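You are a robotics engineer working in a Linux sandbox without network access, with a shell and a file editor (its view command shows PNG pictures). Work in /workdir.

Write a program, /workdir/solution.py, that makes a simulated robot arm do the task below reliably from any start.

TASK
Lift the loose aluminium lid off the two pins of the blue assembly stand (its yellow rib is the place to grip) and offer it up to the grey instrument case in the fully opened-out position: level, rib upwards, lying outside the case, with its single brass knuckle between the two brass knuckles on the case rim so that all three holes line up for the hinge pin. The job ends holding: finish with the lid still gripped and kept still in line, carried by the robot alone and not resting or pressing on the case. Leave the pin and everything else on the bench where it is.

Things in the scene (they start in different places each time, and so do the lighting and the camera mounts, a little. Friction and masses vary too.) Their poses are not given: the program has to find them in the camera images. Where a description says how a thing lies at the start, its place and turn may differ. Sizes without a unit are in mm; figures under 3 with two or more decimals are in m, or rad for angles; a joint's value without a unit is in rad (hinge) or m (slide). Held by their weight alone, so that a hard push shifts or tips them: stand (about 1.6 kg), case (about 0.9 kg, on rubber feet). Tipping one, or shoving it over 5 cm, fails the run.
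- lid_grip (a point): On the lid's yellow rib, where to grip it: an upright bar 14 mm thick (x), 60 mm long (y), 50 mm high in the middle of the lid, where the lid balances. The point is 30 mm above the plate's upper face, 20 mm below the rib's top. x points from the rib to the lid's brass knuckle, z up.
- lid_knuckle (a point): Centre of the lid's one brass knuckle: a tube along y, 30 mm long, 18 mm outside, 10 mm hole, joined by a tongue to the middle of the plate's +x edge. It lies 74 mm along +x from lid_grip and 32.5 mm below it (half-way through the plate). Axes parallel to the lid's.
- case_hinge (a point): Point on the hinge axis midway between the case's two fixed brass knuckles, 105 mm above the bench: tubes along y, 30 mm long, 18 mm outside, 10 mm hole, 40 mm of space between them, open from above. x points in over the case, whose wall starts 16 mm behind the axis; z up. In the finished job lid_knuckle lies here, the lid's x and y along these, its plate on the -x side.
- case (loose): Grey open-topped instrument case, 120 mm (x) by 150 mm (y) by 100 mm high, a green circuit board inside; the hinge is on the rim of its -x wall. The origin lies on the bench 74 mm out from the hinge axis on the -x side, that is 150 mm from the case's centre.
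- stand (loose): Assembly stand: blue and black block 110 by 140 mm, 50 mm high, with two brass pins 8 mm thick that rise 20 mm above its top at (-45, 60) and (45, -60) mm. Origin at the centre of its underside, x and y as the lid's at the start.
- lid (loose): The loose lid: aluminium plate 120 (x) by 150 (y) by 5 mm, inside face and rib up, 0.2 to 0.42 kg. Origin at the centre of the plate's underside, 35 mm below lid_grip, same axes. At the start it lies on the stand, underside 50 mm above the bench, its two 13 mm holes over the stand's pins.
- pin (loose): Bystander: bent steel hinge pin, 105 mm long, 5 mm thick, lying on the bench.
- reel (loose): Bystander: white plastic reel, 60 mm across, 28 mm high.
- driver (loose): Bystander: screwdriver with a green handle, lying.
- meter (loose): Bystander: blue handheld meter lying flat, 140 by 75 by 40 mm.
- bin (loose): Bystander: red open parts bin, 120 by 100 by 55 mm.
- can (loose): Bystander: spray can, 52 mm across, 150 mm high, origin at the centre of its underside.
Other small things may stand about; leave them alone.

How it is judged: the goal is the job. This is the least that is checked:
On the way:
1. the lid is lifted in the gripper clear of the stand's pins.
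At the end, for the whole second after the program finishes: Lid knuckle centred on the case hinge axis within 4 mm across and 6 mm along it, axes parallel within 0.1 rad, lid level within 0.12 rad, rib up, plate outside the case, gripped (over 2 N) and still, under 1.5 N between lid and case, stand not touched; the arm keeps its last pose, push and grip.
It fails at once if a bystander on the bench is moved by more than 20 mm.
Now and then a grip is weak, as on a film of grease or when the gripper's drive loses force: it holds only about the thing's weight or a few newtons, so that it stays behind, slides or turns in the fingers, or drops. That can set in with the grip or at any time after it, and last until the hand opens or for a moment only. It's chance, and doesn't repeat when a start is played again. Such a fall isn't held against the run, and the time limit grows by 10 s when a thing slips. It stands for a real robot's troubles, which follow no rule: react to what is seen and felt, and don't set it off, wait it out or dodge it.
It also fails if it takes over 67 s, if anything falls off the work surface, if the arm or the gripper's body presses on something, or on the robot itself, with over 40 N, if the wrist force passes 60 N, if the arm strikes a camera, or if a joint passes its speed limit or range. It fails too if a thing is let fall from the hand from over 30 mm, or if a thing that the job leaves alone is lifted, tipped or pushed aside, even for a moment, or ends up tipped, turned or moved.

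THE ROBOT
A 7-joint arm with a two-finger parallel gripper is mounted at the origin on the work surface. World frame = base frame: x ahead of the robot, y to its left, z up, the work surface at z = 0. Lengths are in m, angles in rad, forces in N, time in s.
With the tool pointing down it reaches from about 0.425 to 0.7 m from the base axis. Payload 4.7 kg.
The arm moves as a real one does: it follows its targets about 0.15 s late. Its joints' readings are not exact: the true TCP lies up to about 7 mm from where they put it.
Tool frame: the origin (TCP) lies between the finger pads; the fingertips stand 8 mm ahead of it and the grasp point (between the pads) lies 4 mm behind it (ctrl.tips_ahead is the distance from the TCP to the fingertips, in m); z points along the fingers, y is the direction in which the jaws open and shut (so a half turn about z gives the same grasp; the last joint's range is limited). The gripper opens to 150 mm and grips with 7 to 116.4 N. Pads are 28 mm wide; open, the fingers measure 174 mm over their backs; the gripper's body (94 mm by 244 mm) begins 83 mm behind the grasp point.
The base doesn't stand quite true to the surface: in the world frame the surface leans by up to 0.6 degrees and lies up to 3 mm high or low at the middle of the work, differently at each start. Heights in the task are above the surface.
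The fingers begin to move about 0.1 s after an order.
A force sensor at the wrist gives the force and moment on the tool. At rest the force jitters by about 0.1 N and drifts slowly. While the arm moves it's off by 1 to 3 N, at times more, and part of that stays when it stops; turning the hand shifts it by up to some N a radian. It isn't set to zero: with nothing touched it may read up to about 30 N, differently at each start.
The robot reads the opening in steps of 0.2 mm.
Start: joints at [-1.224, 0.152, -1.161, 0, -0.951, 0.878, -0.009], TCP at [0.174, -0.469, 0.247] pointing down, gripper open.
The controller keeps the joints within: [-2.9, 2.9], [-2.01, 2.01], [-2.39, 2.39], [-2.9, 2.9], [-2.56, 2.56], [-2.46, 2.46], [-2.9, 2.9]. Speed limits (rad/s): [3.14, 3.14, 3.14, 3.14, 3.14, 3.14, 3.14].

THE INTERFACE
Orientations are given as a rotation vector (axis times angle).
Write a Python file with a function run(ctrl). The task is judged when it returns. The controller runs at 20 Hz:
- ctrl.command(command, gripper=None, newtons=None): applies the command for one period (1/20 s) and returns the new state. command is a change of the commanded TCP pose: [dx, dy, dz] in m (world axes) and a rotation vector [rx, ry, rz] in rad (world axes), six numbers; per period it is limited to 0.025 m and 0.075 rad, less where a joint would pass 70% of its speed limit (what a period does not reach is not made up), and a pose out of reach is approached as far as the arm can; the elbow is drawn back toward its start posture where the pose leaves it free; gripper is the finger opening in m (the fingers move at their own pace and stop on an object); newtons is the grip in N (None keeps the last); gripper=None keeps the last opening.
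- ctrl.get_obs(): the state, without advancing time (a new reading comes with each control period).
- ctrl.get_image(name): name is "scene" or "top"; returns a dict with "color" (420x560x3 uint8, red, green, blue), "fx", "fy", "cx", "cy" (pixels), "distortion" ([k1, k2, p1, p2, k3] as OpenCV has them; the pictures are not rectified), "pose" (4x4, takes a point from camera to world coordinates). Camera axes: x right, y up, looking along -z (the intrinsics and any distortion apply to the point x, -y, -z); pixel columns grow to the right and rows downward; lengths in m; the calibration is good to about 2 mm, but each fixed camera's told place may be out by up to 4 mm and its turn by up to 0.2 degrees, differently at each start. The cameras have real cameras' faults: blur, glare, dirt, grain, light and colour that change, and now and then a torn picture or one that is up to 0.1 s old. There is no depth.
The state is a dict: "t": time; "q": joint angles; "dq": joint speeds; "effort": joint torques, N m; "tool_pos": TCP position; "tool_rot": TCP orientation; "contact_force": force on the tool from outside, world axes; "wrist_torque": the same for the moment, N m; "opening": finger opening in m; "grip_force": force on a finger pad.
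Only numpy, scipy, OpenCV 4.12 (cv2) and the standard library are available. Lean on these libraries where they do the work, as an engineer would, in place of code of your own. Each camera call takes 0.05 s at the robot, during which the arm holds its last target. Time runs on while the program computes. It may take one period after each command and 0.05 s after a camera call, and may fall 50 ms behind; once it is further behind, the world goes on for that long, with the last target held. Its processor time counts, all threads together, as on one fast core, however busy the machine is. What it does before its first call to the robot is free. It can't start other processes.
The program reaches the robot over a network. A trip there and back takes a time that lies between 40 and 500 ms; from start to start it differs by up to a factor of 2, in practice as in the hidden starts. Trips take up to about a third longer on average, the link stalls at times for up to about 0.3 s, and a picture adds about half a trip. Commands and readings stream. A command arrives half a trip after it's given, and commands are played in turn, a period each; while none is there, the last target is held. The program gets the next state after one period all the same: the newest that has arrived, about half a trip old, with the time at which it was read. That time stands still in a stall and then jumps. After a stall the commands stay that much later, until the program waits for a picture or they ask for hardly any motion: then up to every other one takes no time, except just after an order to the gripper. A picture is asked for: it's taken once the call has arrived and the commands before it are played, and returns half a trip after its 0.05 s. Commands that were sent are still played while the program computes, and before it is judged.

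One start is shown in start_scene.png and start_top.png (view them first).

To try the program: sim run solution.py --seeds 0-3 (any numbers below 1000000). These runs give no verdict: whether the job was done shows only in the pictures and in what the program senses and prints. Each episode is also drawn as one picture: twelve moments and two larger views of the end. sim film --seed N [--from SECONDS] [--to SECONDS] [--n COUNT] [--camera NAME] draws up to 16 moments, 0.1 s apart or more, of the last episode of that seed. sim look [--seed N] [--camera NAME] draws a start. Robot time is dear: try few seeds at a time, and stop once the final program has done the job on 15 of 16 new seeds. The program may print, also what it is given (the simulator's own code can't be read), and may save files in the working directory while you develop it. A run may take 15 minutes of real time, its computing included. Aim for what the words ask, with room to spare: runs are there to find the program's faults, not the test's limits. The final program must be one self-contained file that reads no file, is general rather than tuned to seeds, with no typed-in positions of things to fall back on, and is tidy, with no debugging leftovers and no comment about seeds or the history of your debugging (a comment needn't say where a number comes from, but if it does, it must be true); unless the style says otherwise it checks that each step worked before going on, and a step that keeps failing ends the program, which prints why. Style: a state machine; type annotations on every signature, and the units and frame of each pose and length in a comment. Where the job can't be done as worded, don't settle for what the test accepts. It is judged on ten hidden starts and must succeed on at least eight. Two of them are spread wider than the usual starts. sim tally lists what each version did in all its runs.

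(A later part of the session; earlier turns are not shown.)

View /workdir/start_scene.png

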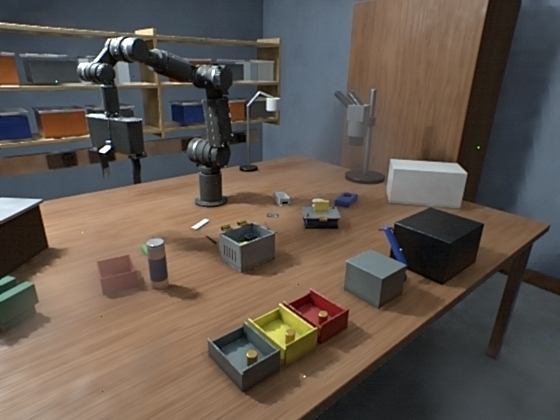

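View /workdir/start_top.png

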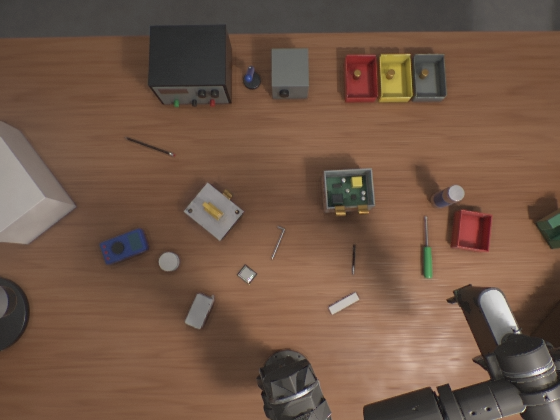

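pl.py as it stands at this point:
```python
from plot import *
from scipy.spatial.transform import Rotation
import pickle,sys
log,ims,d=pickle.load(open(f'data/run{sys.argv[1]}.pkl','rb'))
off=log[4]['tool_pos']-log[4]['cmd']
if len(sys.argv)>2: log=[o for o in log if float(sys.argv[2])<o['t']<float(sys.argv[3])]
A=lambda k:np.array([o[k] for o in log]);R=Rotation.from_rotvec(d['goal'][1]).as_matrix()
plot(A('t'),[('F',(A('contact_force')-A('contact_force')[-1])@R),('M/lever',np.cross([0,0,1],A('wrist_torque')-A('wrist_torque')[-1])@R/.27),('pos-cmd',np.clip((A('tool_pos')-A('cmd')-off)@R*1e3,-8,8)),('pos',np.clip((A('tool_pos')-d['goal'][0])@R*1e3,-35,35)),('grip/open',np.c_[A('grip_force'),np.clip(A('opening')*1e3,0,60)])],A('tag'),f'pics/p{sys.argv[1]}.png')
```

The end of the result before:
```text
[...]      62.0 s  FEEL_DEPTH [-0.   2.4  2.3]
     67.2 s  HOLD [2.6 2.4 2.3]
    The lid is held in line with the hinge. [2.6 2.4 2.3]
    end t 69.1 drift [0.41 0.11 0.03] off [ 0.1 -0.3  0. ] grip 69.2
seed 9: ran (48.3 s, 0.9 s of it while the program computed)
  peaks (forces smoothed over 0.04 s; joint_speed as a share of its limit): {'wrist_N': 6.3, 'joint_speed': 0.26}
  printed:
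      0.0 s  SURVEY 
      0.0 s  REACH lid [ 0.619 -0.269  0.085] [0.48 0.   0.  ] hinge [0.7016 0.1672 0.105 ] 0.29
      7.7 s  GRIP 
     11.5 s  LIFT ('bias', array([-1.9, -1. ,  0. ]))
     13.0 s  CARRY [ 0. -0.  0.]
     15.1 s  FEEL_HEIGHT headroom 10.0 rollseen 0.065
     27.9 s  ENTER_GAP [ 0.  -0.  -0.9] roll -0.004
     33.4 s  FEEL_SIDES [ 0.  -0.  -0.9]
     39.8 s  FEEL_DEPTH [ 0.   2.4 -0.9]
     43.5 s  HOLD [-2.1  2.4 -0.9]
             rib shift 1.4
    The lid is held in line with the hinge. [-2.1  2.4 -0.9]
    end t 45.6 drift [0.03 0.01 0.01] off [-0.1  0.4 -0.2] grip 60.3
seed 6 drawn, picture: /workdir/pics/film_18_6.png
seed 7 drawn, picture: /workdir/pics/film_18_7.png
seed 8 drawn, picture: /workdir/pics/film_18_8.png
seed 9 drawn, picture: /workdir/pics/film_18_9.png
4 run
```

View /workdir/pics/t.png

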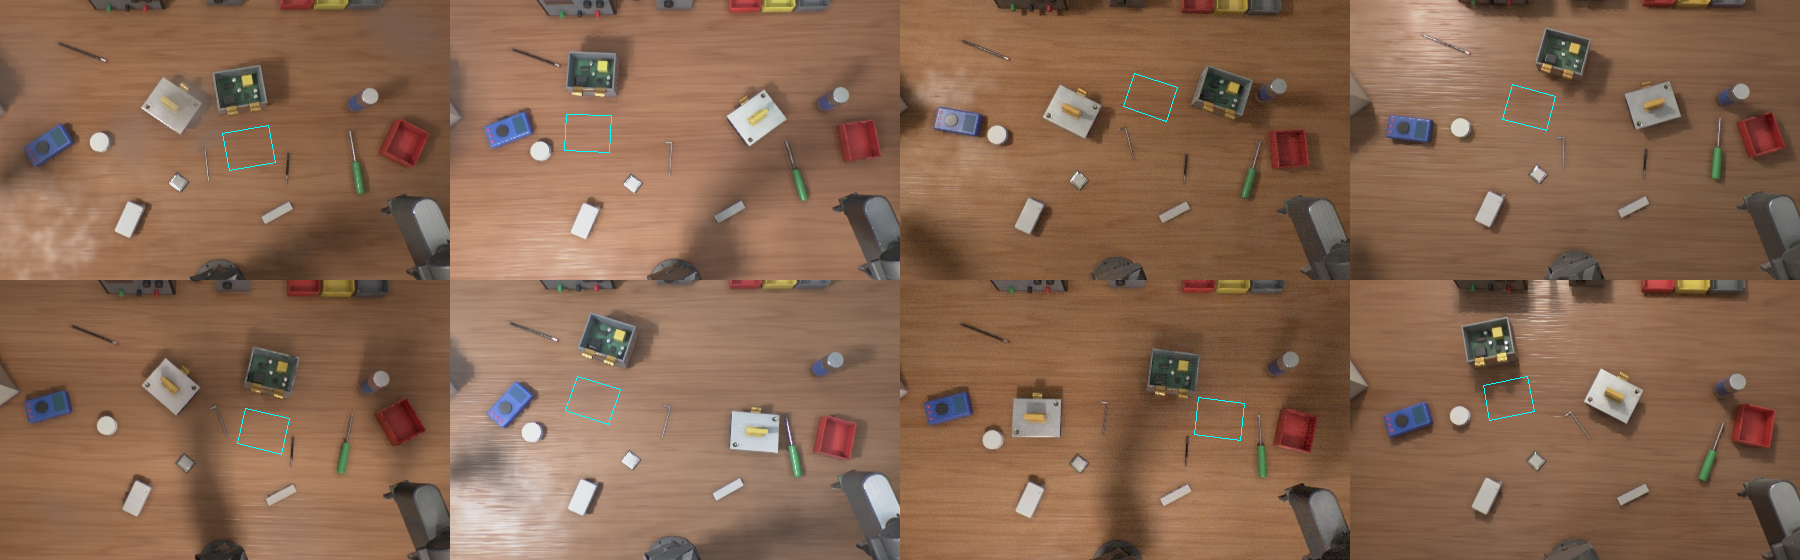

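```bash
cd /workdir; python3 pl.py 8; python3 pl.py 9; python3 - <<'E'
import pickle,numpy as np
for s in (6,7,8,9):
    log=pickle.load(open(f'data/run{s}.pkl','rb'))[0];p=-9;o_=[]
    for o in log:
        if abs(o['grip_force']-p)>2: p=o['grip_force'];o_.append('%.1f:%.0f/%.1f'%(o['t'],p,o['opening']*1e3))
    print(s,' '.join(o_[:70]))
E
```

View /workdir/pics/p8.png

View /workdir/pics/p9.png

```text
6 0.0:0/150.0 11.5:7/14.2 11.9:70/13.8
7 0.0:0/150.0 10.2:7/14.0 10.3:0/14.9 10.7:7/14.0 10.8:70/13.7
8 0.0:0/150.0 13.0:7/14.0 13.1:70/13.7 21.9:59/13.8 21.9:55/13.8 29.4:0/16.4 33.3:7/14.4 33.8:69/13.8
9 0.0:0/150.0 10.9:7/14.2 11.0:0/16.2 11.3:3/14.6 11.4:7/14.2 11.5:70/13.7 11.5:67/13.8 11.6:61/13.8
```

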